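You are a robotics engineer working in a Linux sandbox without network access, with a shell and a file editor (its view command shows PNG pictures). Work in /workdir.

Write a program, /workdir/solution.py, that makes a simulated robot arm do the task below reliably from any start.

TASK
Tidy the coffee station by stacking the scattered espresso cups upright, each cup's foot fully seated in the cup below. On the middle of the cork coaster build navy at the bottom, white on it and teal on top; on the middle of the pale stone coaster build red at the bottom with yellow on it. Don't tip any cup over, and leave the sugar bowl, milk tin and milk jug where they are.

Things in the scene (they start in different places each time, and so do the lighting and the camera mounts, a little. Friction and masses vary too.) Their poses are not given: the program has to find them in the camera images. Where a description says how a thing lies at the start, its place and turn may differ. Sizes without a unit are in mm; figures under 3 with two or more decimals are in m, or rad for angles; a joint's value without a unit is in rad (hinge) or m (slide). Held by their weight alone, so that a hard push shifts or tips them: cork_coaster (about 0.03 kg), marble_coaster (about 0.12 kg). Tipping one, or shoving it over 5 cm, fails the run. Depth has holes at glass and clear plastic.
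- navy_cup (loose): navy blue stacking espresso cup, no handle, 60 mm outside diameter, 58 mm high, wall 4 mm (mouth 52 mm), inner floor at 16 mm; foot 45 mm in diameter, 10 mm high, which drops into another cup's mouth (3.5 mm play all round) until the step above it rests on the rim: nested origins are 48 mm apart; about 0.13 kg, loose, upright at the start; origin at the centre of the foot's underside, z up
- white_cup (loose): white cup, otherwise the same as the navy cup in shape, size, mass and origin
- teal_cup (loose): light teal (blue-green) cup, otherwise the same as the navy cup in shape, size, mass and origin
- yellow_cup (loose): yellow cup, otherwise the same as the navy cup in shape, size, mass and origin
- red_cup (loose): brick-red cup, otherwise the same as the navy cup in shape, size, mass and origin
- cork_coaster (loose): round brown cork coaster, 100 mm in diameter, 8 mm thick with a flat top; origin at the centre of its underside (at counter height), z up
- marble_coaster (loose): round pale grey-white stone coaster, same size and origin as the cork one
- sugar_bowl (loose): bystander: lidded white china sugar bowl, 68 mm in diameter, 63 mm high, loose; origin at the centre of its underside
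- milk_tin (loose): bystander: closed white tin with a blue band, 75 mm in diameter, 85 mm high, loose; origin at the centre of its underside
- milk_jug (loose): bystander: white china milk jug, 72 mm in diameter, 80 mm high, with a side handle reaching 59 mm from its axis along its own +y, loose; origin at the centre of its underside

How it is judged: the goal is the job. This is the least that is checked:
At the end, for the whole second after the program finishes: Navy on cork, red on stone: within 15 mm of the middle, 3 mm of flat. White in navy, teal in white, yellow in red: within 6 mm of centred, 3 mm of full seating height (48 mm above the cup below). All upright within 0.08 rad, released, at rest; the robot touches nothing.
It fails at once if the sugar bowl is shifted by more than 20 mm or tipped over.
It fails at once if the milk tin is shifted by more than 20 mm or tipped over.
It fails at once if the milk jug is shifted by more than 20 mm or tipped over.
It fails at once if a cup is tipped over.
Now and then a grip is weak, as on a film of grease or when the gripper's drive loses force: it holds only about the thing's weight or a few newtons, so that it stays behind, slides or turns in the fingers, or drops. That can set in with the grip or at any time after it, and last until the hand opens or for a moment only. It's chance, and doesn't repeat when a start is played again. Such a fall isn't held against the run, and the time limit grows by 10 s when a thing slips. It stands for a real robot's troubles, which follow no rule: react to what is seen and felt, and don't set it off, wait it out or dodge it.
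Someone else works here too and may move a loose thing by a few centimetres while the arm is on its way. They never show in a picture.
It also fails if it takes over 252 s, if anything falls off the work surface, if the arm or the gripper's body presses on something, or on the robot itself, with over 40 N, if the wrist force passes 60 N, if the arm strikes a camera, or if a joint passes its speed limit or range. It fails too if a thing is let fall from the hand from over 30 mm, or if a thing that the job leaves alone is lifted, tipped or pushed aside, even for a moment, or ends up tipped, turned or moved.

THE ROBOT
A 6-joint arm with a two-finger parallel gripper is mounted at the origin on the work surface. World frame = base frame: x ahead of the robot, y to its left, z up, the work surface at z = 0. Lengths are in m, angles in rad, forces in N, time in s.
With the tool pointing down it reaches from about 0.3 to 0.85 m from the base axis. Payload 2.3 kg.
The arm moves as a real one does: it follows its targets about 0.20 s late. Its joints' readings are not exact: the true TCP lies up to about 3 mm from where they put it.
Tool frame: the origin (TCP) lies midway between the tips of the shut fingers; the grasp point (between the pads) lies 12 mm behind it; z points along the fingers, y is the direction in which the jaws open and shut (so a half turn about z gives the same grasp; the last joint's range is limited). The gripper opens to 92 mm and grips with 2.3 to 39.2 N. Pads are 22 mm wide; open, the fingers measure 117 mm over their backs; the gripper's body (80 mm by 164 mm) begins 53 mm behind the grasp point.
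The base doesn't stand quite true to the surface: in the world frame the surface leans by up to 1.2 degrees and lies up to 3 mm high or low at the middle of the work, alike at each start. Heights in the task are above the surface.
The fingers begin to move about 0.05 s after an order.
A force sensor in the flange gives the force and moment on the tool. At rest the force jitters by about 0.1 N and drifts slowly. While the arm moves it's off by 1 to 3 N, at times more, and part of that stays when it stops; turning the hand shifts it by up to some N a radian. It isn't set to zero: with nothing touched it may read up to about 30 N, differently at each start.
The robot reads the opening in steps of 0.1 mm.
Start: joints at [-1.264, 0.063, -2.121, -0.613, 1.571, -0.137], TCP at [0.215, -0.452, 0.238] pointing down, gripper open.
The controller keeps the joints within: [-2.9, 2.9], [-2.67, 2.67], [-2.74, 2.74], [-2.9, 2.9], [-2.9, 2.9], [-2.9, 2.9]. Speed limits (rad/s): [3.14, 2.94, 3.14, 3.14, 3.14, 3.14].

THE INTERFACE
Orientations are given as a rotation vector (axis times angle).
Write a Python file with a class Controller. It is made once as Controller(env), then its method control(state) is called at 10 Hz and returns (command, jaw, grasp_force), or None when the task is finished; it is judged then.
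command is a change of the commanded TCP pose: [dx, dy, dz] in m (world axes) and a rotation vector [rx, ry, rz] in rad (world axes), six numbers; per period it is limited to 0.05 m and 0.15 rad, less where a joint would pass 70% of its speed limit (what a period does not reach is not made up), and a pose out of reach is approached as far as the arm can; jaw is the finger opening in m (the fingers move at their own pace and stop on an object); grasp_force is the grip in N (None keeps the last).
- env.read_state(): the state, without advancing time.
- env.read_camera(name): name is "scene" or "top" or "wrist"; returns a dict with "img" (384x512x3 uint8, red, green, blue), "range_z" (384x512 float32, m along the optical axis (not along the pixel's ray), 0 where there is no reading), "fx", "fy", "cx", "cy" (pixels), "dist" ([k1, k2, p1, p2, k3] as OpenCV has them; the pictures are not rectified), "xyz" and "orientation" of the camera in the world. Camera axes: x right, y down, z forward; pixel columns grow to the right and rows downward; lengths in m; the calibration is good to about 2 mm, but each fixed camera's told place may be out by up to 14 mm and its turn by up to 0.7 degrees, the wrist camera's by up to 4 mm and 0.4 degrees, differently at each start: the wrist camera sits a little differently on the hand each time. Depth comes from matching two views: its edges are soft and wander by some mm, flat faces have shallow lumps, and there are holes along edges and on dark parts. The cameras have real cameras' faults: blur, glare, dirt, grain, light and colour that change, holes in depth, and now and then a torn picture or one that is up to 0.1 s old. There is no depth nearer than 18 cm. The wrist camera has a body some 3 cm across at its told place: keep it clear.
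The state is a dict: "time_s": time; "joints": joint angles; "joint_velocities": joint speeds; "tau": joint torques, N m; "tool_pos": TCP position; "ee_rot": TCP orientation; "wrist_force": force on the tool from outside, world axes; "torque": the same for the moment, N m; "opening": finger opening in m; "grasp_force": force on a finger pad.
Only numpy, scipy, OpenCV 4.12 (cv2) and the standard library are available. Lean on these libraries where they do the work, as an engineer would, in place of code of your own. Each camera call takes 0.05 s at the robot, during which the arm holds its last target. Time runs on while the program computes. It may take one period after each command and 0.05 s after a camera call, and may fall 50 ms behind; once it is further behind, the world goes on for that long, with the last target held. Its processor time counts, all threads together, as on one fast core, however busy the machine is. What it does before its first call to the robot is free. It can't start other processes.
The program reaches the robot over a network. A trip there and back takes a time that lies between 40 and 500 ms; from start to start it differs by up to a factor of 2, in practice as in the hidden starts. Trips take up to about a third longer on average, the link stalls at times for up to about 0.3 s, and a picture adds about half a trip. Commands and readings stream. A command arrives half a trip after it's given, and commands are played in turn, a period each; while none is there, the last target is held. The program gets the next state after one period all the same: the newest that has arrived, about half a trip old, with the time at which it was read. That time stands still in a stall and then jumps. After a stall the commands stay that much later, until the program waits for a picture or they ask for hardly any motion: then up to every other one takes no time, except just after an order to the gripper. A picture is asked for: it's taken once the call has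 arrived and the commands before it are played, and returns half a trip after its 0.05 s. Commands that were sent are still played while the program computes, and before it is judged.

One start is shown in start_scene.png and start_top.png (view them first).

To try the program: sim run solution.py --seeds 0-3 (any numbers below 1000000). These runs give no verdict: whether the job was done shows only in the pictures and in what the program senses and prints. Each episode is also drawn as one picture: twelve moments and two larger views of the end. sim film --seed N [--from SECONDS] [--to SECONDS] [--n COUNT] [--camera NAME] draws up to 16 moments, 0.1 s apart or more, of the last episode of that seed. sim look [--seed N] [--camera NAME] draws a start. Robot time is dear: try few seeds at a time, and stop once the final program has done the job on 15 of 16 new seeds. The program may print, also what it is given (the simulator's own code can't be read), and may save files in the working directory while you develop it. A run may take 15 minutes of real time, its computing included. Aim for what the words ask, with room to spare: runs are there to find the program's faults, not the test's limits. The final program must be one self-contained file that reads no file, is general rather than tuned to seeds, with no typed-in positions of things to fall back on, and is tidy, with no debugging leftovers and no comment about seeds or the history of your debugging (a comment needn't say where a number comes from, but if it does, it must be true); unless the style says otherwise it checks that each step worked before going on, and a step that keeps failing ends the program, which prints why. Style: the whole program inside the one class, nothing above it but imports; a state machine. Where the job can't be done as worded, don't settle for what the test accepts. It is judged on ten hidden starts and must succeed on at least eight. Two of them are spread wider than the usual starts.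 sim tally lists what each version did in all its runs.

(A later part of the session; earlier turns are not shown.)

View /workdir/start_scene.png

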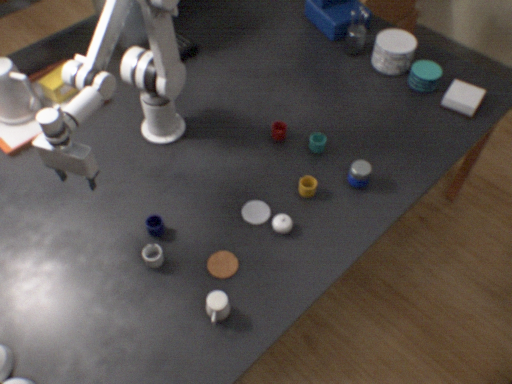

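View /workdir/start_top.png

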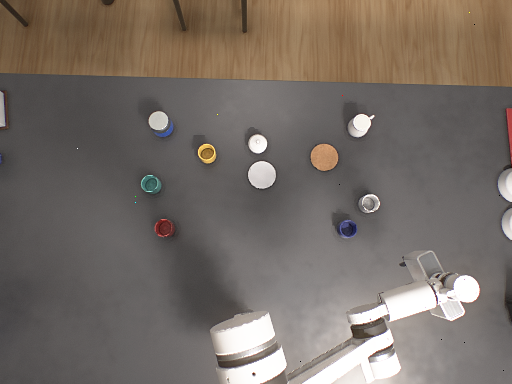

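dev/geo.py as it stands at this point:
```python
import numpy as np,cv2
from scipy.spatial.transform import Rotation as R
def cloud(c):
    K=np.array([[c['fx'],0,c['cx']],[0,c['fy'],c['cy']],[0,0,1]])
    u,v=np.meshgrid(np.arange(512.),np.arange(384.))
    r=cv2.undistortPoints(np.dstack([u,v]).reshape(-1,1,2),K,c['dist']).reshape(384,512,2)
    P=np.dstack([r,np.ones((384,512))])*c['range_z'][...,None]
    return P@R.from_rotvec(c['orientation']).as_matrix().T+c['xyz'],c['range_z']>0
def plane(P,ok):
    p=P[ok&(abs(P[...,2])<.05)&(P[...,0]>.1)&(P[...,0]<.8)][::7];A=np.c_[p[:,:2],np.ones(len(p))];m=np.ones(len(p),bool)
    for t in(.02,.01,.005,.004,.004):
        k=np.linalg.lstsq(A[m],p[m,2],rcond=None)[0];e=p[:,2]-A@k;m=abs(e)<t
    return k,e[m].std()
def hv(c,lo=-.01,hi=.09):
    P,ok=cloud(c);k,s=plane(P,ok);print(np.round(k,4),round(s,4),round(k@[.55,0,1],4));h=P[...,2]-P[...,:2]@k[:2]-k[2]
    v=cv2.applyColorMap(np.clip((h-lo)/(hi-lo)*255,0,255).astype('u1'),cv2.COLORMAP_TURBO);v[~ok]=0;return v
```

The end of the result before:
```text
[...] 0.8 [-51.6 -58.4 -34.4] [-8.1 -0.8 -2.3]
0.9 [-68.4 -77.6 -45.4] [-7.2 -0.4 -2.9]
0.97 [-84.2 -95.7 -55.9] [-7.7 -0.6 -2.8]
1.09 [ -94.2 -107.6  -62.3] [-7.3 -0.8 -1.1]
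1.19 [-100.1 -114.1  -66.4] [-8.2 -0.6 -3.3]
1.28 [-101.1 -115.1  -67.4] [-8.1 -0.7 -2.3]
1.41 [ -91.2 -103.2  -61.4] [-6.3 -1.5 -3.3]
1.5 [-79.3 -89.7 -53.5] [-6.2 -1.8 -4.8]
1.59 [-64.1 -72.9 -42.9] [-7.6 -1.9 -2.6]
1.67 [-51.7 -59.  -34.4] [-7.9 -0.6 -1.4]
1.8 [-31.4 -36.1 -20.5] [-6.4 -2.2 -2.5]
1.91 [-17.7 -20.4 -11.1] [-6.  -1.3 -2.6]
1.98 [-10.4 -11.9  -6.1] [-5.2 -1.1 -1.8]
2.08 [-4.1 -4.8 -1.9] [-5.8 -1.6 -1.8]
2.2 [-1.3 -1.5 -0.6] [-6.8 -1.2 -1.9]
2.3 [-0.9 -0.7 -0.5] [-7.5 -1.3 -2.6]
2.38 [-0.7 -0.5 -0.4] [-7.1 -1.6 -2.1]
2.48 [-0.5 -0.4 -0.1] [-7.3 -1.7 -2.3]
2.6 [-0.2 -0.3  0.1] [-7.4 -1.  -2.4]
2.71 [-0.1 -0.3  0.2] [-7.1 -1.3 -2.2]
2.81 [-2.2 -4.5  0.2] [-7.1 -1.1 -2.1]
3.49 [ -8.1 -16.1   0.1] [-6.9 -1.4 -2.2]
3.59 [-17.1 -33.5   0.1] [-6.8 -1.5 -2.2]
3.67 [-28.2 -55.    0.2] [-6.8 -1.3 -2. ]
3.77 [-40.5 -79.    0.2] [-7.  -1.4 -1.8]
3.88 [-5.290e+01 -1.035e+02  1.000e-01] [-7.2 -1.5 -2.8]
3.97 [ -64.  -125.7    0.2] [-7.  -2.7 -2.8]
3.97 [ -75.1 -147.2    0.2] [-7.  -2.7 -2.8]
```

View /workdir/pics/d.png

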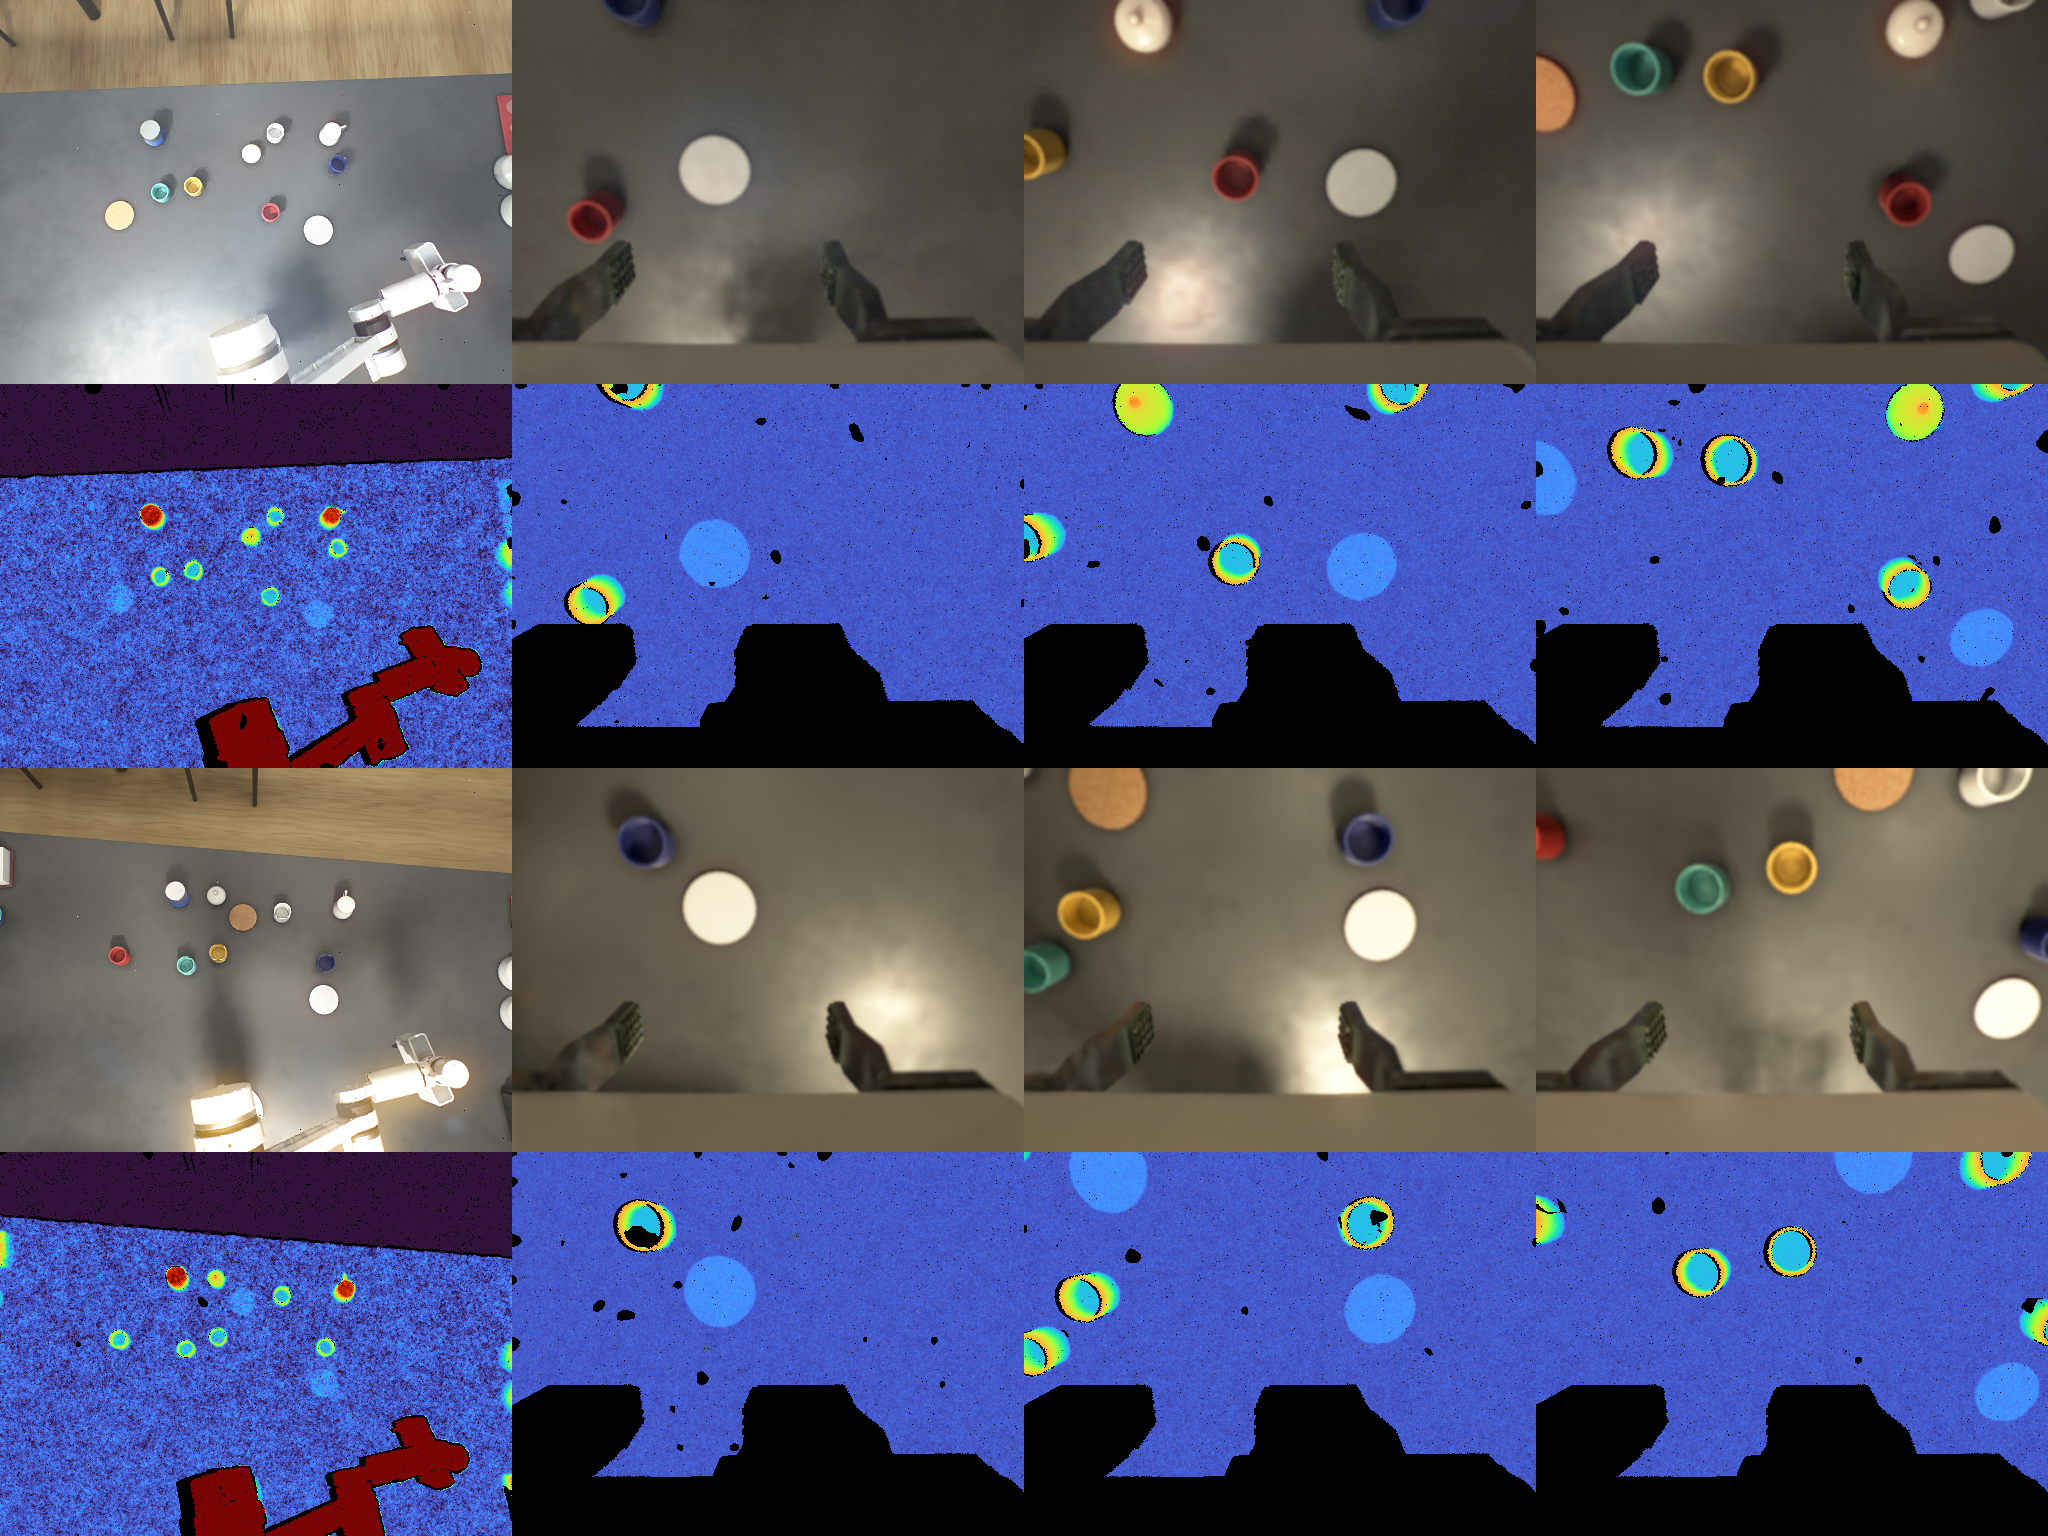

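```bash
cd /workdir; python3 -c "import matplotlib" ; cat > dev/v3.py <<'E'
import pickle,glob
from geo import *
from scipy.optimize import least_squares
from scipy import ndimage as ni
tiles=[]
for f in sorted(glob.glob('data/s_*')):
    o,log=pickle.load(open(f,'rb'))
    for c in o[1:]:
        P,ok=cloud(c);k,s=plane(P,ok);h=P[...,2]-P[...,:2]@k[:2]-k[2]
        lab,n=ni.label(ni.binary_closing(ok&(h>.012),iterations=3))
        for i in range(1,n+1):
            m=(lab==i)&ok&(h>.025)
            if m.sum()<700: continue
            p=P[m][:,:2];r=least_squares(lambda x:np.linalg.norm(p-x,axis=1)-.028,p.mean(0),loss='soft_l1',f_scale=.002);x=r.x
            d=P[...,:2]-x;rr=np.linalg.norm(d,axis=2);m=ok&(rr<.05)
            face=(d*(c['xyz'][:2]-P[...,:2])).sum(2)>0
            t=np.zeros((300,200,3),'u1')
            for a in(.026,.03):t[:,int(a*4000)]=80
            for a in(0,.016,.058):t[int(280-a*3000)]=80
            t[np.clip(280-h[m]*3000,0,299).astype(int),(rr[m]*4000).astype(int)]=np.where(face[m][:,None],(0,255,0),(255,100,255))
            tiles.append(t);print(np.round(x,4),np.median(c['img'][m&(h>.025)],0))
while len(tiles)%8:tiles.append(tiles[0]*0)
cv2.imwrite('pics/d.png',np.vstack([np.hstack(tiles[i:i+8]) for i in range(0,len(tiles),8)]))
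E
python3 dev/v3.py
```

View /workdir/pics/d.png

```text
[ 0.4261 -0.067 ] [76. 28. 30.]
[ 0.6378 -0.0092] [224. 202. 167.]
[0.5229 0.1943] [93. 68. 27.]
[ 0.4256 -0.0671] [101.   39.5  35. ]
[ 0.6329 -0.0092] [205. 181. 151.]
[0.5034 0.3039] [45. 80. 70.]
[0.521  0.1922] [165. 124.  55.]
[ 0.4235 -0.0662] [100.  31.  27.]
[0.501  0.3043] [ 84. 132. 110.]
[0.5197 0.1929] [167. 124.  49.]
[ 0.4223 -0.0682] [106.  27.  23.]
[ 0.5108 -0.2571] [61. 60. 87.]
[ 0.5122 -0.2547] [72. 71. 95.]
[0.5129 0.1135] [175. 127.  40.]
[0.4608 0.218 ] [52. 89. 68.]
[ 0.6793 -0.0918] [229. 216. 180.]
[0.4609 0.2176] [ 80. 125. 100.]
[0.4596 0.2202] [ 80. 127. 101.]
[0.5128 0.1157] [179. 132.  48.]
Traceback (most recent call last):
  File "<string>", line 1, in <module>
    import matplotlib
ModuleNotFoundError: No module named 'matplotlib'
```

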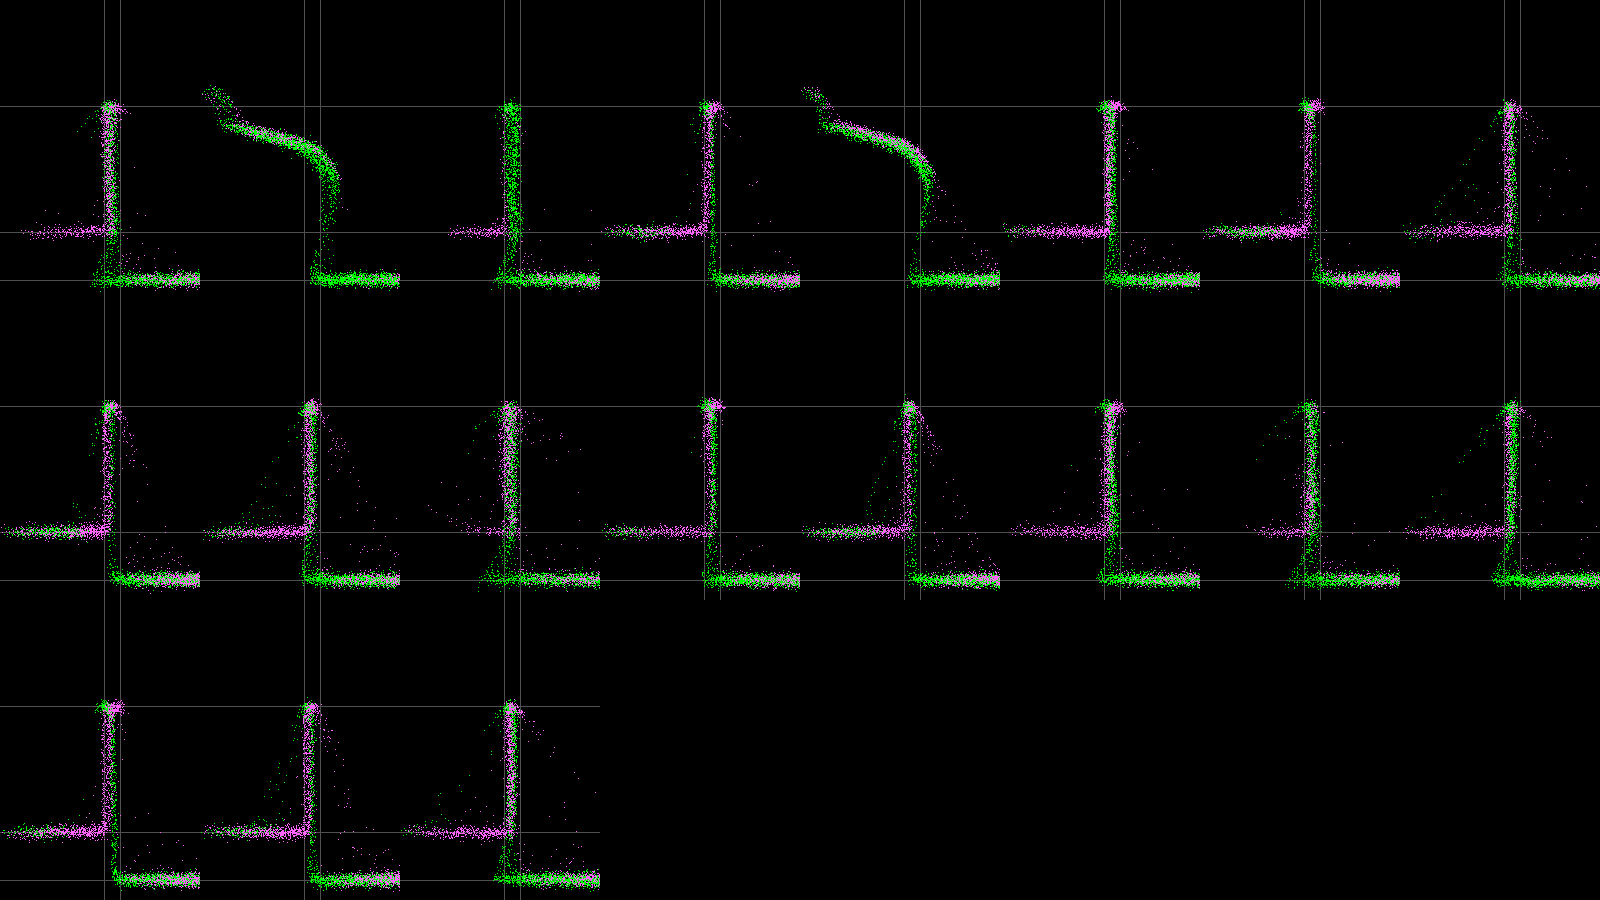

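```bash
cd /workdir; cat > solution.py <<'E'
from collections import Counter
from types import SimpleNamespace

import cv2
import numpy as np
from scipy import ndimage, optimize
from scipy.spatial.transform import Rotation


class Controller:
    """Stacks the espresso cups on the two coasters, guided by the wrist camera.

    A state machine: each state is a generator that yields one motion command per
    period and returns the name of the next state. Positions are in the counter
    frame (z along the counter's normal), and a thing's position is the centre of its top.
    """

    # (cup, what it stands on) in building order; the taller stack comes last.
    JOBS = (("red", "stone"), ("yellow", "red"),
            ("navy", "cork"), ("white", "navy"), ("teal", "white"))
    HUES = {"red": 3, "yellow": 40, "teal": 160, "navy": 235}

    CUP_RADIUS, MOUTH_RADIUS = 0.030, 0.026
    CUP_HEIGHT, CUP_DEPTH, FOOT_HEIGHT = 0.058, 0.042, 0.010
    COASTER_RADIUS, COASTER_HEIGHT = 0.050, 0.008

    # Boxes in the hand's frame: centre x, half length x, half width y, underside above the TCP.
    HAND_BOXES = ((0.0, 0.013, 0.059, 0.0), (0.0, 0.020, 0.075, 0.045),
                  (0.0, 0.040, 0.082, 0.065), (0.079, 0.020, 0.035, 0.132))
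    JAW_OPEN, GRIP_FORCE, GRIP_DEPTH = 0.092, 15.0, 0.028
    LOOK_BACK, LOOK_UP = 0.045, 0.045
    AIM_BACK, HOVER = 0.068, 0.018
    MIN_REACH = 0.31

    PERIOD = 0.1
    MAP_ORIGIN, MAP_SIZE, MAP_CELL = np.array([0.0, -0.8]), np.array([1.0, 1.6]), 0.004
    MAX_TRIES = 5

    def __init__(self, env):
        self.env = env
        self.state = None
        self.phase, self.steps = "survey", None
        self.command_pos = self.command_rot = None
        self.jaw, self.yaw = self.JAW_OPEN, 0.0
        self.lean, self.origin = Rotation.identity(), np.zeros(3)
        self.camera_shift = np.zeros(3)
        self.heights = np.zeros(np.round(self.MAP_SIZE / self.MAP_CELL).astype(int))
        self.things = {}
        self.job = 0
        self.tries = Counter()
        self.grip = None
        self.rays = None

    def control(self, state):
        self.state = state
        if self.command_pos is None:
            self.resync()
        while self.phase != "end":
            if self.steps is None:
                self.steps = getattr(self, "state_" + self.phase)()
            try:
                return next(self.steps), self.jaw, self.GRIP_FORCE
            except StopIteration as finished:
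                self.phase, self.steps = finished.value, None
        return None

    def say(self, text):
        print(f"{self.state['time_s']:6.1f} s  {text}")

    def retry(self, why, phase):
        self.say(why)
        self.tries[self.job, self.phase] += 1
        if self.tries[self.job, self.phase] >= self.MAX_TRIES:
            self.say("giving up")
            return "end"
        return phase

    # ------------------------------------------------------------------ states

    def state_survey(self):
        pictures = []
        for azimuth in np.linspace(-0.85, 0.85, 6):
            yield from self.move([0.56 * self.heading(azimuth) + [0, 0, 0.42]], azimuth + np.pi / 2, speed=0.4)
            pictures.append(self.picture())
        planes = [self.fit_plane(self.unproject(picture)[0]) for picture in pictures]
        slope_x, slope_y, level = np.median(planes, axis=0)
        self.lean = Rotation.align_vectors([[-slope_x, -slope_y, 1]], [[0, 0, 1]])[0]
        self.origin = np.array([0, 0, level])
        best = {}
        for picture in pictures:
            view = self.digest(picture)
            for thing in self.find_cups(view) + self.find_coasters(view):
                self.say(f"   {thing}")
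                if thing.name not in best or thing.quality > best[thing.name].quality:
                    best[thing.name] = thing
        self.things = {name: thing.top for name, thing in best.items()}
        missing = {name for job in self.JOBS for name in job} - set(self.things)
        if missing:
            return self.retry(f"not found: {sorted(missing)}", "survey")
        return "calibrate"

    def state_calibrate(self):
        name = self.JOBS[0][0]
        top = self.things[name]
        azimuth = np.arctan2(top[1], top[0])
        seen = []
        for yaw in (azimuth + np.pi / 2, azimuth - np.pi / 2):
            yield from self.move([top + [0, 0, 0.12]], yaw)
            seen.append(self.locate(name, self.look()))
        if None in seen:
            return self.retry("calibration cup not seen", "calibrate")
        shift = self.hand_rotation(self.yaw).inv().apply((seen[0].top - seen[1].top) / 2)
        self.say(f"shift {shift * 1e3}")
        self.camera_shift += shift * [1, 1, 0]
        return "approach"

    def state_approach(self):
        name = self.JOBS[self.job][0]
        expected = self.things[name]
        yaw = self.choose_yaw(expected - [0, 0, self.GRIP_DEPTH], self.LOOK_BACK)
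        yield from self.travel(expected - self.LOOK_BACK * self.heading(yaw) + [0, 0, self.LOOK_UP], yaw)
        cup = self.locate(name, self.look())
        if cup is None:
            return self.retry(f"{name} cup not seen", "approach")
        if np.linalg.norm(cup.top - expected) > 0.015:
            return self.retry(f"{name} cup has moved", "approach")
        return "grasp"

    def state_grasp(self):
        name = self.JOBS[self.job][0]
        top = self.things[name]
        yield from self.move([top + [0, 0, 0.015]], speed=0.15)
        self.picture()
        yield from self.move([top - [0, 0, self.GRIP_DEPTH]], speed=0.06)
        yield from self.set_jaw(0.0)
        self.say(f"opening {self.state['opening']} force {self.state['grasp_force']}")
        self.grip = SimpleNamespace(depth=top[2] - self.tcp()[2], offset=top - self.tcp())
        self.heights[self.cells_near(top, 0.038)] = 0
        self.picture()
        yield from self.move([self.tcp() + [0, 0, 0.015]], speed=0.06)
        self.picture()
        return "carry"

    def state_carry(self):
        support = self.JOBS[self.job][1]
        expected = self.things[support]
        rest = expected + [0, 0, self.CUP_HEIGHT - self.grip.depth]
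        yaw = self.choose_yaw(rest, self.AIM_BACK)
        yield from self.travel(rest - self.AIM_BACK * self.heading(yaw) + [0, 0, self.HOVER], yaw)
        thing = self.locate(support, self.look())
        if thing is None:
            return self.retry(f"{support} not seen", "carry")
        if np.linalg.norm(thing.top - expected) > 0.015:
            return self.retry(f"{support} has moved", "carry")
        return "seat"

    def state_seat(self):
        name, support = self.JOBS[self.job]
        touch = self.things[support] + [0, 0, self.CUP_HEIGHT - self.grip.depth]
        seated = touch - [0, 0, 0 if support in ("cork", "stone") else self.FOOT_HEIGHT]
        above = np.r_[touch[:2], self.tcp()[2]]
        yield from self.move([above, touch + [0, 0, 0.005]], speed=0.12)
        self.picture()
        touched = yield from self.feel_down(seated[2] - 0.004)
        self.say(f"touched {touched} at {(self.tcp() - seated) * 1e3}")
        yield from self.set_jaw(self.JAW_OPEN)
        self.things[name] = self.tcp() + [0, 0, self.grip.depth]
        self.grip = None
        return "verify"

    def state_verify(self):
        name, support = self.JOBS[self.job]
        top = self.things[name]
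        yield from self.move([top + [0, 0, 0.02], top - self.LOOK_BACK * self.heading(self.yaw) + [0, 0, self.LOOK_UP + 0.01]], speed=0.15)
        cup = self.locate(name, self.look())
        if cup is not None:
            self.say(f"placed {(cup.top - self.things[support]) * 1e3}")
        self.job += 1
        return "approach" if self.job < len(self.JOBS) else "end"

    # ------------------------------------------------------------------ motion

    @staticmethod
    def heading(yaw):
        return np.array([np.cos(yaw), np.sin(yaw), 0.0])

    @staticmethod
    def hand_rotation(yaw):
        return Rotation.from_euler("xz", [np.pi, yaw])

    def to_counter(self, world):
        return (world - self.origin) @ self.lean.as_matrix()

    def tcp(self):
        return self.to_counter(self.state["tool_pos"])

    def resync(self):
        self.command_pos = np.array(self.state["tool_pos"])
        self.command_rot = Rotation.from_rotvec(self.state["ee_rot"])
        x_axis = self.command_rot.apply([1, 0, 0])
        self.yaw = np.arctan2(x_axis[1], x_axis[0])

    def step_to(self, position, yaw):
        """The command that puts the hand's target at this pose."""
        world = self.lean.apply(position) + self.origin
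        rotation = self.lean * self.hand_rotation(yaw)
        command = np.r_[world - self.command_pos, (rotation * self.command_rot.inv()).as_rotvec()]
        self.command_pos, self.command_rot, self.yaw = world, rotation, yaw
        return command

    def wait(self, seconds):
        for _ in range(round(seconds / self.PERIOD)):
            yield np.zeros(6)

    def move(self, waypoints, yaw=None, speed=0.3):
        start_yaw = self.yaw
        yaw = start_yaw if yaw is None else yaw
        path = np.vstack([self.to_counter(self.command_pos), waypoints])
        along = np.r_[0, np.cumsum(np.linalg.norm(np.diff(path, axis=0), axis=1))]
        duration = max(1.5 * along[-1] / speed, 1.5 * abs(yaw - start_yaw) / 1.3, 2.2 * np.sqrt(along[-1]), 0.3)
        u = np.linspace(0, 1, int(np.ceil(duration / self.PERIOD)) + 1)[1:]
        for share in u * u * (3 - 2 * u):
            position = [np.interp(share * along[-1], along, axis) for axis in path.T]
            yield self.step_to(position, start_yaw + share * (yaw - start_yaw))
        yield from self.settle()

    def settle(self):
        for _ in range(25):
            yield np.zeros(6)
            error = np.linalg.norm(self.state["tool_pos"] - self.command_pos)
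            if error < 0.0015 and np.abs(self.state["joint_velocities"]).max() < 0.012:
                return True
        self.say(f"not settled {error}")
        return False

    def travel(self, goal, yaw):
        start = self.to_counter(self.command_pos)
        share = np.linspace(0, 1, 30)
        line = start + share[:, None] * (goal - start)
        yaws = self.yaw + share * (yaw - self.yaw)
        floor = np.array([self.lowest_height(p, a) for p, a in zip(line, yaws)])
        level = max(floor.max(), goal[2])
        goal = np.r_[goal[:2], max(goal[2], floor[-1])]
        yield from self.move([np.r_[start[:2], max(level, start[2])], np.r_[goal[:2], level], goal], yaw)

    def set_jaw(self, opening):
        self.jaw = opening
        before, readings = self.state["opening"], []
        for _ in range(30):
            yield np.zeros(6)
            readings.append((self.state["time_s"], self.state["opening"]))
            now, width = readings[-1]
            older = [w for t, w in readings if t < now - 0.15]
            if older and abs(width - older[-1]) < 0.0003 and abs(width - before) > 0.003:
                return

    def feel_down(self, lowest):
        forces = []
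        for _ in range(4):
            forces.append(self.state["wrist_force"])
            yield np.zeros(6)
        zero = np.mean(forces, axis=0)
        position = self.to_counter(self.command_pos)
        for _ in range(60):
            if self.state["wrist_force"][2] - zero[2] > 3.0:
                yield from self.wait(0.8)
                return True
            position[2] = max(position[2] - 0.0007, lowest)
            yield self.step_to(position, self.yaw)
        return False

    # ------------------------------------------------------------------ clearance

    def cell_centres(self, mask):
        return self.MAP_ORIGIN + (np.argwhere(mask) + 0.5) * self.MAP_CELL

    def cells_near(self, centre, radius):
        xy = self.cell_centres(np.ones_like(self.heights, bool))
        return (np.linalg.norm(xy - centre[:2], axis=1) < radius).reshape(self.heights.shape)

    def obstacles(self, ignore=None):
        mask = self.heights > 0.015
        if ignore is not None:
            mask &= ~self.cells_near(ignore, 0.040)
        return np.c_[self.cell_centres(mask), self.heights[mask]]

    def gaps(self, obstacles, position, yaw):
        """Per part of the hand: the level distance to each obstacle and the part's height above the TCP."""
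        x, y, _ = Rotation.from_euler("z", -yaw).as_matrix() @ (obstacles - position).T
        for centre, half_x, half_y, underside in self.HAND_BOXES:
            yield np.hypot(np.maximum(abs(x - centre) - half_x, 0), np.maximum(abs(y) - half_y, 0)), underside
        if self.grip:
            yield np.maximum(np.hypot(x, y) - self.CUP_RADIUS, 0), self.grip.depth - self.CUP_HEIGHT

    def clearance(self, obstacles, position, yaw):
        return min(np.hypot(gap, np.maximum(position[2] + underside - obstacles[:, 2], 0)).min(initial=1)
                   for gap, underside in self.gaps(obstacles, position, yaw))

    def lowest_height(self, position, yaw):
        obstacles = self.obstacles()
        return max((obstacles[gap < 0.015, 2] - underside).max(initial=self.COASTER_HEIGHT - underside)
                   for gap, underside in self.gaps(obstacles, position, yaw)) + 0.016

    def choose_yaw(self, position, back):
        obstacles = self.obstacles(ignore=position)
        azimuth = np.arctan2(position[1], position[0])

        def merit(yaw):
            behind = position - back * self.heading(yaw)
            return (3 * min(self.clearance(obstacles, position, yaw), 0.03)
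                    + min(self.clearance(obstacles, behind, yaw), 0.03)
                    - 3 * max(self.MIN_REACH - np.hypot(*behind[:2]), 0)
                    - 0.004 * abs(yaw - azimuth))

        return max(azimuth + np.linspace(-1.7, 1.7, 35), key=merit)

    # ------------------------------------------------------------------ vision

    def picture(self):
        picture = dict(self.env.read_camera("wrist"))
        hand = Rotation.from_rotvec(self.state["ee_rot"])
        picture["xyz"] = picture["xyz"] + hand.apply(self.camera_shift)
        picture["K"] = np.array([[picture["fx"], 0, picture["cx"]], [0, picture["fy"], picture["cy"]], [0, 0, 1]])
        return picture

    def unproject(self, picture):
        depth = picture["range_z"]
        if self.rays is None:
            pixels = np.dstack(np.indices(depth.shape)[::-1]).astype(float).reshape(-1, 1, 2)
            flat = cv2.undistortPoints(pixels, picture["K"], picture["dist"]).reshape(*depth.shape, 2)
            self.rays = np.dstack([flat, np.ones(depth.shape)])
        valid = depth > 0
        points = self.rays[valid] * depth[valid, None]
        return Rotation.from_rotvec(picture["orientation"]).apply(points) + picture["xyz"], picture["img"][valid]

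    @staticmethod
    def fit_plane(points):
        points = points[abs(points[:, 2]) < 0.03][::8]
        design = np.c_[points[:, :2], np.ones(len(points))]
        plane = np.array([0, 0, np.median(points[:, 2])])
        for band in (0.008, 0.004, 0.003, 0.003):
            near = abs(points[:, 2] - design @ plane) < band
            plane = np.linalg.lstsq(design[near], points[near, 2], rcond=None)[0]
        return plane

    def digest(self, picture):
        points, colours = self.unproject(picture)
        points = self.to_counter(points)
        plane = self.fit_plane(points)
        points[:, 2] -= points[:, :2] @ plane[:2] + plane[2]
        cells = np.floor((points[:, :2] - self.MAP_ORIGIN) / self.MAP_CELL).astype(int)
        keep = ((cells >= 0) & (cells < self.heights.shape)).all(axis=1) & (points[:, 2] > -0.01)
        points, colours = points[keep], colours[keep].astype(float)
        view = SimpleNamespace(points=points, colours=colours, plane=plane, eye=self.to_counter(picture["xyz"]),
                               cells=np.ravel_multi_index(cells[keep].T, self.heights.shape),
                               grey=np.median(colours[abs(points[:, 2]) < 0.003][::8], axis=0))
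        tops = np.zeros(self.heights.size)
        np.maximum.at(tops, view.cells, points[:, 2])
        tall = self.count(view, points[:, 2] > 0.015) >= 3
        self.heights[self.count(view, points[:, 2] < 0.015) >= 3] = 0
        self.heights[tall] = tops.reshape(tall.shape)[tall]
        return view

    def look(self):
        return self.digest(self.picture())

    def count(self, view, selected):
        return np.bincount(view.cells[selected], minlength=self.heights.size).reshape(self.heights.shape)

    def ring_share(self, mask, inner, outer):
        """For every cell, the share of a ring around it that the mask covers."""
        reach = int(outer / self.MAP_CELL) + 1
        radius = np.hypot(*np.mgrid[-reach:reach + 1, -reach:reach + 1]) * self.MAP_CELL
        ring = ((radius >= inner) & (radius <= outer)).astype(np.float32)
        return cv2.filter2D(mask.astype(np.float32), -1, ring / ring.sum(), borderType=cv2.BORDER_CONSTANT)

    def peaks(self, score, least):
        return self.cell_centres((score > least) & (score == ndimage.maximum_filter(score, 15)))

    def find_cups(self, view):
        cups = []
        z = view.points[:, 2]
        for rim in 0.062 + 0.049 * np.arange(3):
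            wall = self.count(view, (z > rim - 0.028) & (z < rim + 0.015)) >= 2
            score = self.ring_share(wall, 0.025, 0.031) - self.ring_share(wall, 0, 0.019)
            cups += [self.fit_cup(view, centre) for centre in self.peaks(score, 0.3)]
        return [cup for cup in cups if cup is not None]

    def fit_cup(self, view, centre):
        near = np.linalg.norm(view.points[:, :2] - centre, axis=1) < 0.037
        points, colours = view.points[near], view.colours[near]
        rim = np.percentile(points[:, 2], 97)
        upper = points[:, 2] > rim - self.CUP_DEPTH - 0.004
        stride = upper.sum() // 2500 + 1
        points, colours = points[upper][::stride], colours[upper][::stride]

        def cup_frame(pose, p):
            return Rotation.from_rotvec([pose[3], pose[4], 0]).inv().apply(p - pose[:3])

        def misfit(pose):
            local, eye = cup_frame(pose, points), cup_frame(pose, view.eye)
            radius, height = np.hypot(local[:, 0], local[:, 1]), local[:, 2]
            outside = local[:, :2] @ eye[:2] > radius ** 2
            to_wall = np.hypot(radius - np.where(outside, self.CUP_RADIUS, self.MOUTH_RADIUS), np.maximum(height, 0))
            to_rim = np.hypot(height, radius - np.clip(radius, self.MOUTH_RADIUS, self.CUP_RADIUS))
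            to_floor = np.hypot(height + self.CUP_DEPTH, np.maximum(radius - self.MOUTH_RADIUS, 0))
            return np.minimum(np.minimum(to_wall, to_rim), to_floor)

        fit = optimize.least_squares(misfit, [*centre, rim, 0, 0], loss="soft_l1", f_scale=0.001,
                                     x_scale=[1, 1, 1, 30, 30], max_nfev=25)
        pose, on_cup = fit.x, fit.fun < 0.0025
        local = cup_frame(pose, points)
        wall = on_cup & (local[:, 2] > -0.025)
        sectors = np.histogram(np.arctan2(local[wall, 1], local[wall, 0]), 18, (-np.pi, np.pi))[0]
        coverage = np.mean(sectors >= 2)
        if on_cup.mean() < 0.8 or coverage < 0.55 or pose[2] < self.CUP_HEIGHT - 0.006:
            return None
        hue, saturation = self.tint(view, colours[wall])
        name = "white" if saturation < 0.2 else min(self.HUES, key=lambda n: abs((self.HUES[n] - hue + 180) % 360 - 180))
        return SimpleNamespace(name=name, top=pose[:3] + [0, 0, view.plane @ [*pose[:2], 1]], height=pose[2],
                               tilt=np.hypot(*pose[3:]), quality=coverage * on_cup.mean(), hs=(hue, saturation))

    def find_coasters(self, view):
        z = view.points[:, 2]
        on_top = abs(z - self.COASTER_HEIGHT) < 0.0035
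        raised, bare = self.count(view, on_top), self.count(view, abs(z) < 0.0035)
        evidence = (raised > bare) * 1.0 - (bare > raised)
        score = self.ring_share(evidence, 0.034, 0.049) - self.ring_share(evidence, 0.051, 0.062)
        coasters = []
        for centre in self.peaks(score, 0.9):
            face = on_top & (abs(np.linalg.norm(view.points[:, :2] - centre, axis=1) - 0.04) < 0.006)
            if face.sum() < 100:
                continue
            hue, saturation = self.tint(view, view.colours[face])
            coasters.append(SimpleNamespace(name="cork" if saturation > 0.25 else "stone", height=self.COASTER_HEIGHT,
                                            top=np.r_[centre, view.plane @ [*centre, 1] + self.COASTER_HEIGHT],
                                            quality=score[self.cells_near(centre, 0.001)].max(), hs=(hue, saturation)))
        return coasters

    @staticmethod
    def tint(view, colours):
        """Hue (degrees) and saturation, with the counter's grey as the white balance."""
        balanced = np.median(colours, axis=0) / view.grey
        return cv2.cvtColor(np.float32([[balanced / balanced.max()]]), cv2.COLOR_RGB2HSV)[0, 0, :2]

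    def locate(self, name, view):
        found = self.find_coasters(view) if name in ("cork", "stone") else self.find_cups(view)
        thing = max((t for t in found if t.name == name), key=lambda t: t.quality, default=None)
        if thing is not None:
            self.say(f"   {thing} d={(thing.top - self.things[name]) * 1e3}")
            self.things[name] = thing.top
        return thing
E
cat > dev/rec_tail.py <<'E'

import pickle, os
np.set_printoptions(precision=4, suppress=True, linewidth=200)
Base = Controller
class Controller(Base):
    def __init__(s, env):
        super().__init__(env); s._pics=[]; s._log=[]; s._last=None
        s._tag='%d'%(abs(env.read_state()['wrist_force'][0])*1e4)
        print('tag', s._tag)
    def picture(s):
        p=super().picture()
        s._pics.append(dict(p=p,phase=s.phase,job=s.job,st=s.state,lean=s.lean,origin=s.origin,grip=s.grip and dict(vars(s.grip)),things=dict(s.things),shift=s.camera_shift.copy()))
        return p
    def _dump(s):
        pickle.dump((s._pics,s._log),open('data/r_%s.pkl'%s._tag,'wb'))
    def control(s, st):
        try: c=super().control(st)
        except Exception:
            s._dump(); raise
        s._log.append((st,s.phase,s.job,s.command_pos.copy(),s.jaw))
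        if s._last!=(s.phase,s.job) and os.path.exists('dev/verbose'): print('%.1f ->'%st['time_s'],s.phase)
        if c is None or (st['time_s']>245 and s._log[-2][0]['time_s']<=245): s._dump()
        s._last=(s.phase,s.job)
        return c
E
cat > dev/go.sh <<'E'
cd /workdir; cat solution.py dev/rec_tail.py > dev/rec.py; sim run dev/rec.py --seeds $1
E
touch dev/verbose
cat > dev/t1.py <<'E'
import sys;sys.path.insert(0,'.')
import pickle,glob,numpy as np,time
np.set_printoptions(precision=4, suppress=True, linewidth=200)
from solution import Controller
for f in sorted(glob.glob('data/s_*')):
    o,log=pickle.load(open(f,'rb'));C=Controller(None)
    for p in o[1:]:
        p['K']=np.array([[p["fx"], 0, p["cx"]], [0, p["fy"], p["cy"]], [0, 0, 1]])
        t=time.time();v=C.digest(p);r=C.find_cups(v)+C.find_coasters(v);print(time.time()-t)
        for x in r:print(x)
E
python3 dev/t1.py
```

```text
0.1827840805053711
namespace(name='red', top=array([ 0.4262, -0.0649,  0.059 ]), height=np.float64(0.057912153846295764), tilt=np.float64(0.0042397961868957754), quality=np.float64(0.9758230452674898), hs=(np.float32(354.2883), np.float32(0.6277195)))
namespace(name='stone', height=0.008, top=array([ 0.366 , -0.23  ,  0.0092]), quality=np.float32(1.8395834), hs=(np.float32(234.16766), np.float32(0.033229347)))
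0.15267562866210938
namespace(name='red', top=array([ 0.4239, -0.0658,  0.0581]), height=np.float64(0.058100737407423095), tilt=np.float64(0.013464270843987016), quality=np.float64(0.9670079635949943), hs=(np.float32(357.6089), np.float32(0.5726027)))
namespace(name='yellow', top=array([0.5224, 0.1965, 0.0572]), height=np.float64(0.05800348835822909), tilt=np.float64(0.023054655354523595), quality=np.float64(0.5931768158473955), hs=(np.float32(38.56962), np.float32(0.63446707)))
namespace(name='stone', height=0.008, top=array([ 0.362 , -0.23  ,  0.0085]), quality=np.float32(1.9916668), hs=(np.float32(222.73978), np.float32(0.046923093)))
0.16671538352966309
namespace(name='red', top=array([ 0.4224, -0.068 ,  0.0575]), height=np.float64(0.05821916415800988), tilt=np.float64(0.010518299607882111), quality=np.float64(0.9452201933404941), hs=(np.float32(359.5254), np.float32(0.6709401)))
namespace(name='teal', top=array([0.5034, 0.306 , 0.0545]), height=np.float64(0.05805644866239638), tilt=np.float64(0.006923467340886884), quality=np.float64(0.9847428073234524), hs=(np.float32(179.13852), np.float32(0.4493506)))
namespace(name='yellow', top=array([0.521 , 0.1939, 0.0557]), height=np.float64(0.05801229177426423), tilt=np.float64(0.0049667174827917725), quality=np.float64(0.9811625403659849), hs=(np.float32(40.856792), np.float32(0.5860215)))
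namespace(name='stone', height=0.008, top=array([ 0.358 , -0.234 ,  0.0082]), quality=np.float32(1.8739583), hs=(np.float32(237.43095), np.float32(0.032647904)))
namespace(name='cork', height=0.008, top=array([0.434 , 0.458 , 0.0023]), quality=np.float32(1.08125), hs=(np.float32(24.813206), np.float32(0.46774185)))
0.16681456565856934
namespace(name='red', top=array([ 0.4223, -0.0704,  0.057 ]), height=np.float64(0.05789209202906259), tilt=np.float64(0.007328410712607153), quality=np.float64(0.9391304347826087), hs=(np.float32(0.25258985), np.float32(0.72522354)))
namespace(name='teal', top=array([0.5028, 0.3038, 0.0532]), height=np.float64(0.05800244519833536), tilt=np.float64(0.006932705411305817), quality=np.float64(0.9412915851272016), hs=(np.float32(176.00601), np.float32(0.40531713)))
namespace(name='yellow', top=array([0.5208, 0.1913, 0.0546]), height=np.float64(0.05787575373936889), tilt=np.float64(0.011181338058167985), quality=np.float64(0.9521597770552717), hs=(np.float32(40.672894), np.float32(0.62573093)))
namespace(name='yellow', top=array([0.5208, 0.1913, 0.0546]), height=np.float64(0.057879647475682035), tilt=np.float64(0.010794852714292931), quality=np.float64(0.9486111111111111), hs=(np.float32(40.672894), np.float32(0.62573093)))
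namespace(name='cork', height=0.008, top=array([0.434 , 0.454 , 0.0008]), quality=np.float32(1.3578125), hs=(np.float32(24.403248), np.float32(0.47785544)))
0.11532378196716309
namespace(name='navy', top=array([ 0.5123, -0.2561,  0.0583]), height=np.float64(0.05807773851227091), tilt=np.float64(0.00790855019552528), quality=np.float64(0.9898446833930705), hs=(np.float32(235.66911), np.float32(0.45785517)))
namespace(name='stone', height=0.008, top=array([ 0.394 , -0.262 ,  0.0067]), quality=np.float32(1.9041667), hs=(np.float32(214.8933), np.float32(0.117695555)))
0.1441631317138672
namespace(name='teal', top=array([0.4605, 0.2203, 0.053 ]), height=np.float64(0.05788044368152358), tilt=np.float64(0.022054813792804297), quality=np.float64(0.8082975679542203), hs=(np.float32(169.56029), np.float32(0.44345933)))
namespace(name='navy', top=array([ 0.512 , -0.2566,  0.0572]), height=np.float64(0.05800321407087078), tilt=np.float64(0.0058721880790030025), quality=np.float64(0.9286837965390666), hs=(np.float32(234.8208), np.float32(0.4295532)))
namespace(name='yellow', top=array([0.5125, 0.116 , 0.0547]), height=np.float64(0.05825185024535855), tilt=np.float64(0.030549920058101632), quality=np.float64(0.9795348837209302), hs=(np.float32(41.36196), np.float32(0.68368495)))
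namespace(name='stone', height=0.008, top=array([ 0.39  , -0.262 ,  0.0059]), quality=np.float32(1.8786459), hs=(np.float32(218.83205), np.float32(0.1516354)))
namespace(name='cork', height=0.008, top=array([0.658 , 0.046 , 0.0066]), quality=np.float32(1.3536458), hs=(np.float32(29.662228), np.float32(0.46378917)))
0.15917277336120605
namespace(name='teal', top=array([0.4596, 0.219 , 0.0516]), height=np.float64(0.0579321005283427), tilt=np.float64(0.017965346295134695), quality=np.float64(0.9740740740740741), hs=(np.float32(174.34816), np.float32(0.4032851)))
namespace(name='yellow', top=array([0.5133, 0.1144, 0.053 ]), height=np.float64(0.057813158958969164), tilt=np.float64(0.013418951150114733), quality=np.float64(0.9538638985005767), hs=(np.float32(45.638474), np.float32(0.5589232)))
namespace(name='white', top=array([ 0.6803, -0.0935,  0.0566]), height=np.float64(0.057899154336797896), tilt=np.float64(0.015414346298417805), quality=np.float64(0.6392881587953456), hs=(np.float32(205.834), np.float32(0.04521888)))
namespace(name='stone', height=0.008, top=array([ 0.39  , -0.266 ,  0.0057]), quality=np.float32(1.9135418), hs=(np.float32(218.16794), np.float32(0.19363835)))
namespace(name='cork', height=0.008, top=array([0.658 , 0.042 , 0.0052]), quality=np.float32(0.9820313), hs=(np.float32(29.966364), np.float32(0.414379)))
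0.12913823127746582
namespace(name='teal', top=array([0.4604, 0.2181, 0.0507]), height=np.float64(0.0579722256959742), tilt=np.float64(0.011399373827783242), quality=np.float64(0.9374013677012099), hs=(np.float32(173.51991), np.float32(0.40215665)))
namespace(name='yellow', top=array([0.5136, 0.1139, 0.0521]), height=np.float64(0.057619978702274546), tilt=np.float64(0.009733557753127222), quality=np.float64(0.9591542527630946), hs=(np.float32(41.154095), np.float32(0.64922625)))
```

```bash
cd /workdir; sed -i 's/"cork" if saturation > 0.25 else/"cork" if saturation > 0.2 and hue < 90 else/; s/"teal": 160/"teal": 172/' solution.py; sh dev/go.sh 1 | sed 's/np.float..//g; s/namespace//' | cut -c1-260
```

```text
seed 1: ran (200.33 s, 2.16 s of it while the program computed)
  peaks (forces smoothed over 0.04 s; joint_speed as a share of its limit): {'wrist_N': 27.64, 'joint_speed': 0.4}
  printed:
    tag 7701
    0.0 -> survey
      14.3 s     (name='stone', height=0.008, top=array([ 0.358 , -0.234 ,  0.0084]), quality=(1.890625), hs=((217.36551), (0.042444702)))
      14.3 s     (name='red', top=array([ 0.4202, -0.0708,  0.0586]), height=(0.058169815190882636), tilt=(0.0071103358167304564), quality=(0.9597597597597598), hs=((358.09415), (0.54296094)))
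      14.3 s     (name='navy', top=array([ 0.5804, -0.314 ,  0.0586]), height=(0.05839620886409757), tilt=(0.01952822288618455), quality=(0.8839694656488549), hs=((234.01077), (0.37750995)))
      14.3 s     (name='stone', height=0.008, top=array([ 0.358, -0.234,  0.008]), quality=(1.8960938), hs=((141.2665), (0.020267962)))
      14.3 s     (name='red', top=array([ 0.4204, -0.0743,  0.0585]), height=(0.05845965646025565), tilt=(0.016300153396460012), quality=(0.925351071692535), hs=((358.52206), (0.54683244)))
      14.3 s     (name='white', top=array([ 0.7032, -0.1036,  0.0585]), height=(0.05843668233998805), tilt=(0.030682077404974542), quality=(0.8890479599141017), hs=((67.55758), (0.012763141)))
      14.3 s     (name='stone', height=0.008, top=array([ 0.358 , -0.238 ,  0.0079]), quality=(1.9632813), hs=((198.31737), (0.017383633)))
      14.3 s     (name='red', top=array([ 0.4221, -0.0771,  0.0585]), height=(0.058716262016739205), tilt=(0.024765540072268034), quality=(0.9370212765957446), hs=((358.5656), (0.63865536)))
      14.3 s     (name='yellow', top=array([0.5204, 0.1863, 0.0575]), height=(0.05790137691230264), tilt=(0.007816974318667704), quality=(0.9152024446142093), hs=((42.462296), (0.5686705)))
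      14.3 s     (name='stone', height=0.008, top=array([ 0.358, -0.242,  0.008]), quality=(1.1203125), hs=((172.14787), (0.026750918)))
      14.3 s     (name='red', top=array([ 0.4227, -0.0779,  0.0584]), height=(0.05851796501256866), tilt=(0.03189151651018076), quality=(0.6095697627663852), hs=((0.49058837), (0.66705066)))
      14.3 s     (name='teal', top=array([0.5055, 0.2954, 0.0571]), height=(0.058174948232622946), tilt=(0.024764413708858204), quality=(0.8867120954003407), hs=((172.69751), (0.37939274)))
      14.3 s     (name='yellow', top=array([0.5236, 0.1838, 0.0573]), height=(0.05813134546303578), tilt=(0.01889990296227943), quality=(0.9159034138218152), hs=((41.573895), (0.5852192)))
      14.3 s     (name='cork', height=0.008, top=array([0.438 , 0.446 , 0.0066]), quality=(1.4471354), hs=((27.627405), (0.46807832)))
      14.3 s     (name='yellow', top=array([0.5257, 0.183 , 0.0575]), height=(0.05840206399696306), tilt=(0.018891733508727426), quality=(0.8937329700272479), hs=((42.327984), (0.61207443)))
      14.3 s     (name='cork', height=0.008, top=array([0.438 , 0.446 , 0.0061]), quality=(1.979948), hs=((27.383108), (0.46699923)))
    14.3 -> calibrate
      19.7 s     (name='red', top=array([ 0.4222, -0.0738,  0.0582]), height=(0.05797751187094018), tilt=(0.004416990043148468), quality=(0.9843831337844873), hs=((1.5792533), (0.59314))) d=[ 1.9944 -3.0335 -0.3701]
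      24.9 s     (name='red', top=array([ 0.4313, -0.0701,  0.0582]), height=(0.05795790248049743), tilt=(0.0038958888217724735), quality=(0.9813532232285562), hs=((1.592834), (0.5916359))) d=[ 9.0266  3.7051 -0.0056]
      24.9 s  shift [ 2.5767  4.1427 -0.0028]
    24.9 -> approach
      28.1 s     (name='red', top=array([ 0.4271, -0.0721,  0.0581]), height=(0.05800082062270025), tilt=(0.0027635833206034635), quality=(0.9883355764917003), hs=((1.0634214), (0.55630785))) d=[-4.1988 -1.9718 -0.1108]
    28.1 -> grasp
      33.4 s  opening 0.060534000000000004 force 15.000487803654323
    35.2 -> carry
      39.3 s  not settled 0.004296724816368169
      39.3 s     (name='stone', height=0.008, top=array([ 0.366, -0.234,  0.008]), quality=(1.8135417), hs=((202.00726), (0.014455793))) d=[8.     4.     0.1486]
    39.3 -> seat
      43.5 s  not settled 0.0035796931164650356
      46.6 s  touched True at [ 5.8606 -4.6216 -0.1913]
    47.7 -> verify
      51.3 s  not settled 0.00358449692417078
      51.3 s     (name='red', top=array([ 0.3717, -0.238 ,  0.0662]), height=(0.06603583512775493), tilt=(0.0015743829111673209), quality=(0.9911380597014925), hs=((1.4371657), (0.57230264))) d=[ 2.7583 -1.9861  4.3763]
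      51.3 s  placed [ 5.6734 -4.0145 58.2195]
    51.3 -> approach
      56.4 s  not settled 0.003584149813548709
      56.4 s     (name='yellow', top=array([0.526 , 0.1887, 0.0577]), height=(0.05793604261099729), tilt=(0.0008708818310754817), quality=(0.9899475524475524), hs=((39.71003), (0.5861786))) d=[2.4047 4.9181 0.4021]
    56.4 -> grasp
      60.2 s  not settled 0.0035800721891406304
      64.4 s  not settled 0.0035792673983585273
      65.4 s  opening 0.059508000000000005 force 14.999887710437179
      68.9 s  not settled 0.003594574119389644
    68.9 -> carry
      74.6 s  not settled 0.003485385920545691
      74.6 s     (name='red', top=array([ 0.3717, -0.238 ,  0.0662]), height=(0.06600568361788718), tilt=(0.001625697218239111), quality=(0.9810996563573883), hs=((348.54126), (0.44743162))) d=[ 0.0631 -0.0308 -0.0434]
    74.6 -> seat
      78.8 s  not settled 0.003577166204566913
      83.3 s  touched True at [ 5.317  -4.0847 -0.3235]
    84.3 -> verify
      87.9 s  not settled 0.003580442193776971
      87.9 s     (name='yellow', top=array([ 0.3733, -0.2387,  0.1144]), height=(0.11407089620543046), tilt=(0.004047075024339852), quality=(0.9943449575871819), hs=((39.409664), (0.5629629))) d=[-1.3426  1.3214  4.2283]
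      87.9 s  placed [ 1.5247 -0.6445 48.1492]
    87.9 -> approach
      92.4 s  not settled 0.0036360445493568024
      92.4 s     (name='navy', top=array([ 0.5852, -0.3142,  0.0586]), height=(0.05797241215539521), tilt=(0.0042390724474911075), quality=(0.9920948616600791), hs=((235.78476), (0.39833325))) d=[ 4.7484 -0.1353  0.0156]
    92.4 -> grasp
      96.2 s  not settled 0.003588167966682271
     100.4 s  not settled 0.0035838468306662766
     101.3 s  opening 0.060534000000000004 force 14.998699506386401
     104.8 s  not settled 0.003649511578796743
    104.8 -> carry
     111.7 s  not settled 0.0035901292822240246
     111.7 s     (name='cork', height=0.008, top=array([0.438 , 0.45  , 0.0066]), quality=(1.8083334), hs=((26.821203), (0.40912855))) d=[0.     4.     0.4961]
    111.7 -> seat
     115.9 s  not settled 0.0034731465795398565
     119.1 s  touched True at [ 5.1271  0.0244 -0.1402]
    120.2 -> verify
     123.8 s  not settled 0.0035883784745552095
     123.8 s     (name='navy', top=array([0.44  , 0.4477, 0.0646]), height=(0.06596060047283918), tilt=(0.003348754856371045), quality=(0.9885909868796349), hs=((236.82787), (0.39870483))) d=[-0.7132 -0.4493  4.3135]
     123.8 s  placed [ 2.0309 -2.3156 57.9894]
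    123.8 -> approach
     130.2 s  not settled 0.0035840078675461536
     130.2 s     (name='white', top=array([ 0.7074, -0.102 ,  0.0587]), height=(0.057985560253620345), tilt=(0.0020949833050705564), quality=(0.99257965953732), hs=((23.267881), (0.024657544))) d=[4.1272 1.6348 0.1833]
    130.2 -> grasp
     133.7 s  not settled 0.0035718019134024213
     138.1 s  not settled 0.00359585598019984
     139.1 s  opening 0.058368 force 14.999709493604314
     142.6 s  not settled 0.0036524991129774967
    142.6 -> carry
     149.1 s  not settled 0.0035709750120867943
     149.1 s     (name='navy', top=array([0.44  , 0.4479, 0.0646]), height=(0.06599103861301478), tilt=(0.002451346241494204), quality=(0.9787828029034059), hs=((242.16165), (0.36388507))) d=[-0.009   0.2008 -0.0073]
    149.1 -> seat
     153.3 s  not settled 0.0034654676219793416
     157.8 s  touched True at [ 4.6794 -0.4811 -0.0959]
    158.9 -> verify
     162.5 s  not settled 0.003571557252448968
     162.5 s     (name='white', top=array([0.4426, 0.4467, 0.1126]), height=(0.11404403514917286), tilt=(0.00273721990932524), quality=(0.9939647168059424), hs=((41.880005), (0.036860224))) d=[-0.3015  0.9465  4.3896]
     162.5 s  placed [ 2.5534 -1.1362 48.0857]
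    162.5 -> approach
     166.7 s  not settled 0.003619971833193729
     166.7 s     (name='teal', top=array([0.5089, 0.3004, 0.0572]), height=(0.05799564695596682), tilt=(0.0012076505047464395), quality=(0.9929015084294588), hs=((174.54305), (0.39108855))) d=[3.4904 4.9293 0.1106]
    166.7 -> grasp
     170.4 s  not settled 0.0035840071736997297
     174.6 s  not settled 0.0035858795046035045
     175.6 s  opening 0.058938000000000004 force 14.892499279603726
     179.1 s  not settled 0.0035941686509406486
    179.1 -> carry
     184.4 s  not settled 0.0035614896750015613
     184.4 s     (name='white', top=array([0.4424, 0.4468, 0.1128]), height=(0.11408379215404059), tilt=(0.0025680731761461508), quality=(0.9806949806949807), hs=((57.98391), (0.025983509))) d=[-0.1968  0.0049  0.1881]
    184.4 -> seat
     188.6 s  not settled 0.0036051576837289236
     193.2 s  touched True at [ 4.4186 -0.2034 -0.3488]
    194.3 -> verify
     197.9 s  not settled 0.0035855858834825238
     197.9 s     (name='teal', top=array([0.4454, 0.4448, 0.1609]), height=(0.16225374994294894), tilt=(0.0010801287264964841), quality=(0.9907407407407407), hs=((174.91359), (0.36619064))) d=[0.4109 0.3395 4.781 ]
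     197.9 s  placed [ 3.0505 -1.9302 48.0895]
    197.9 -> end
seed 1 drawn, picture: /workdir/pics/film_9_1.png
1 run
```

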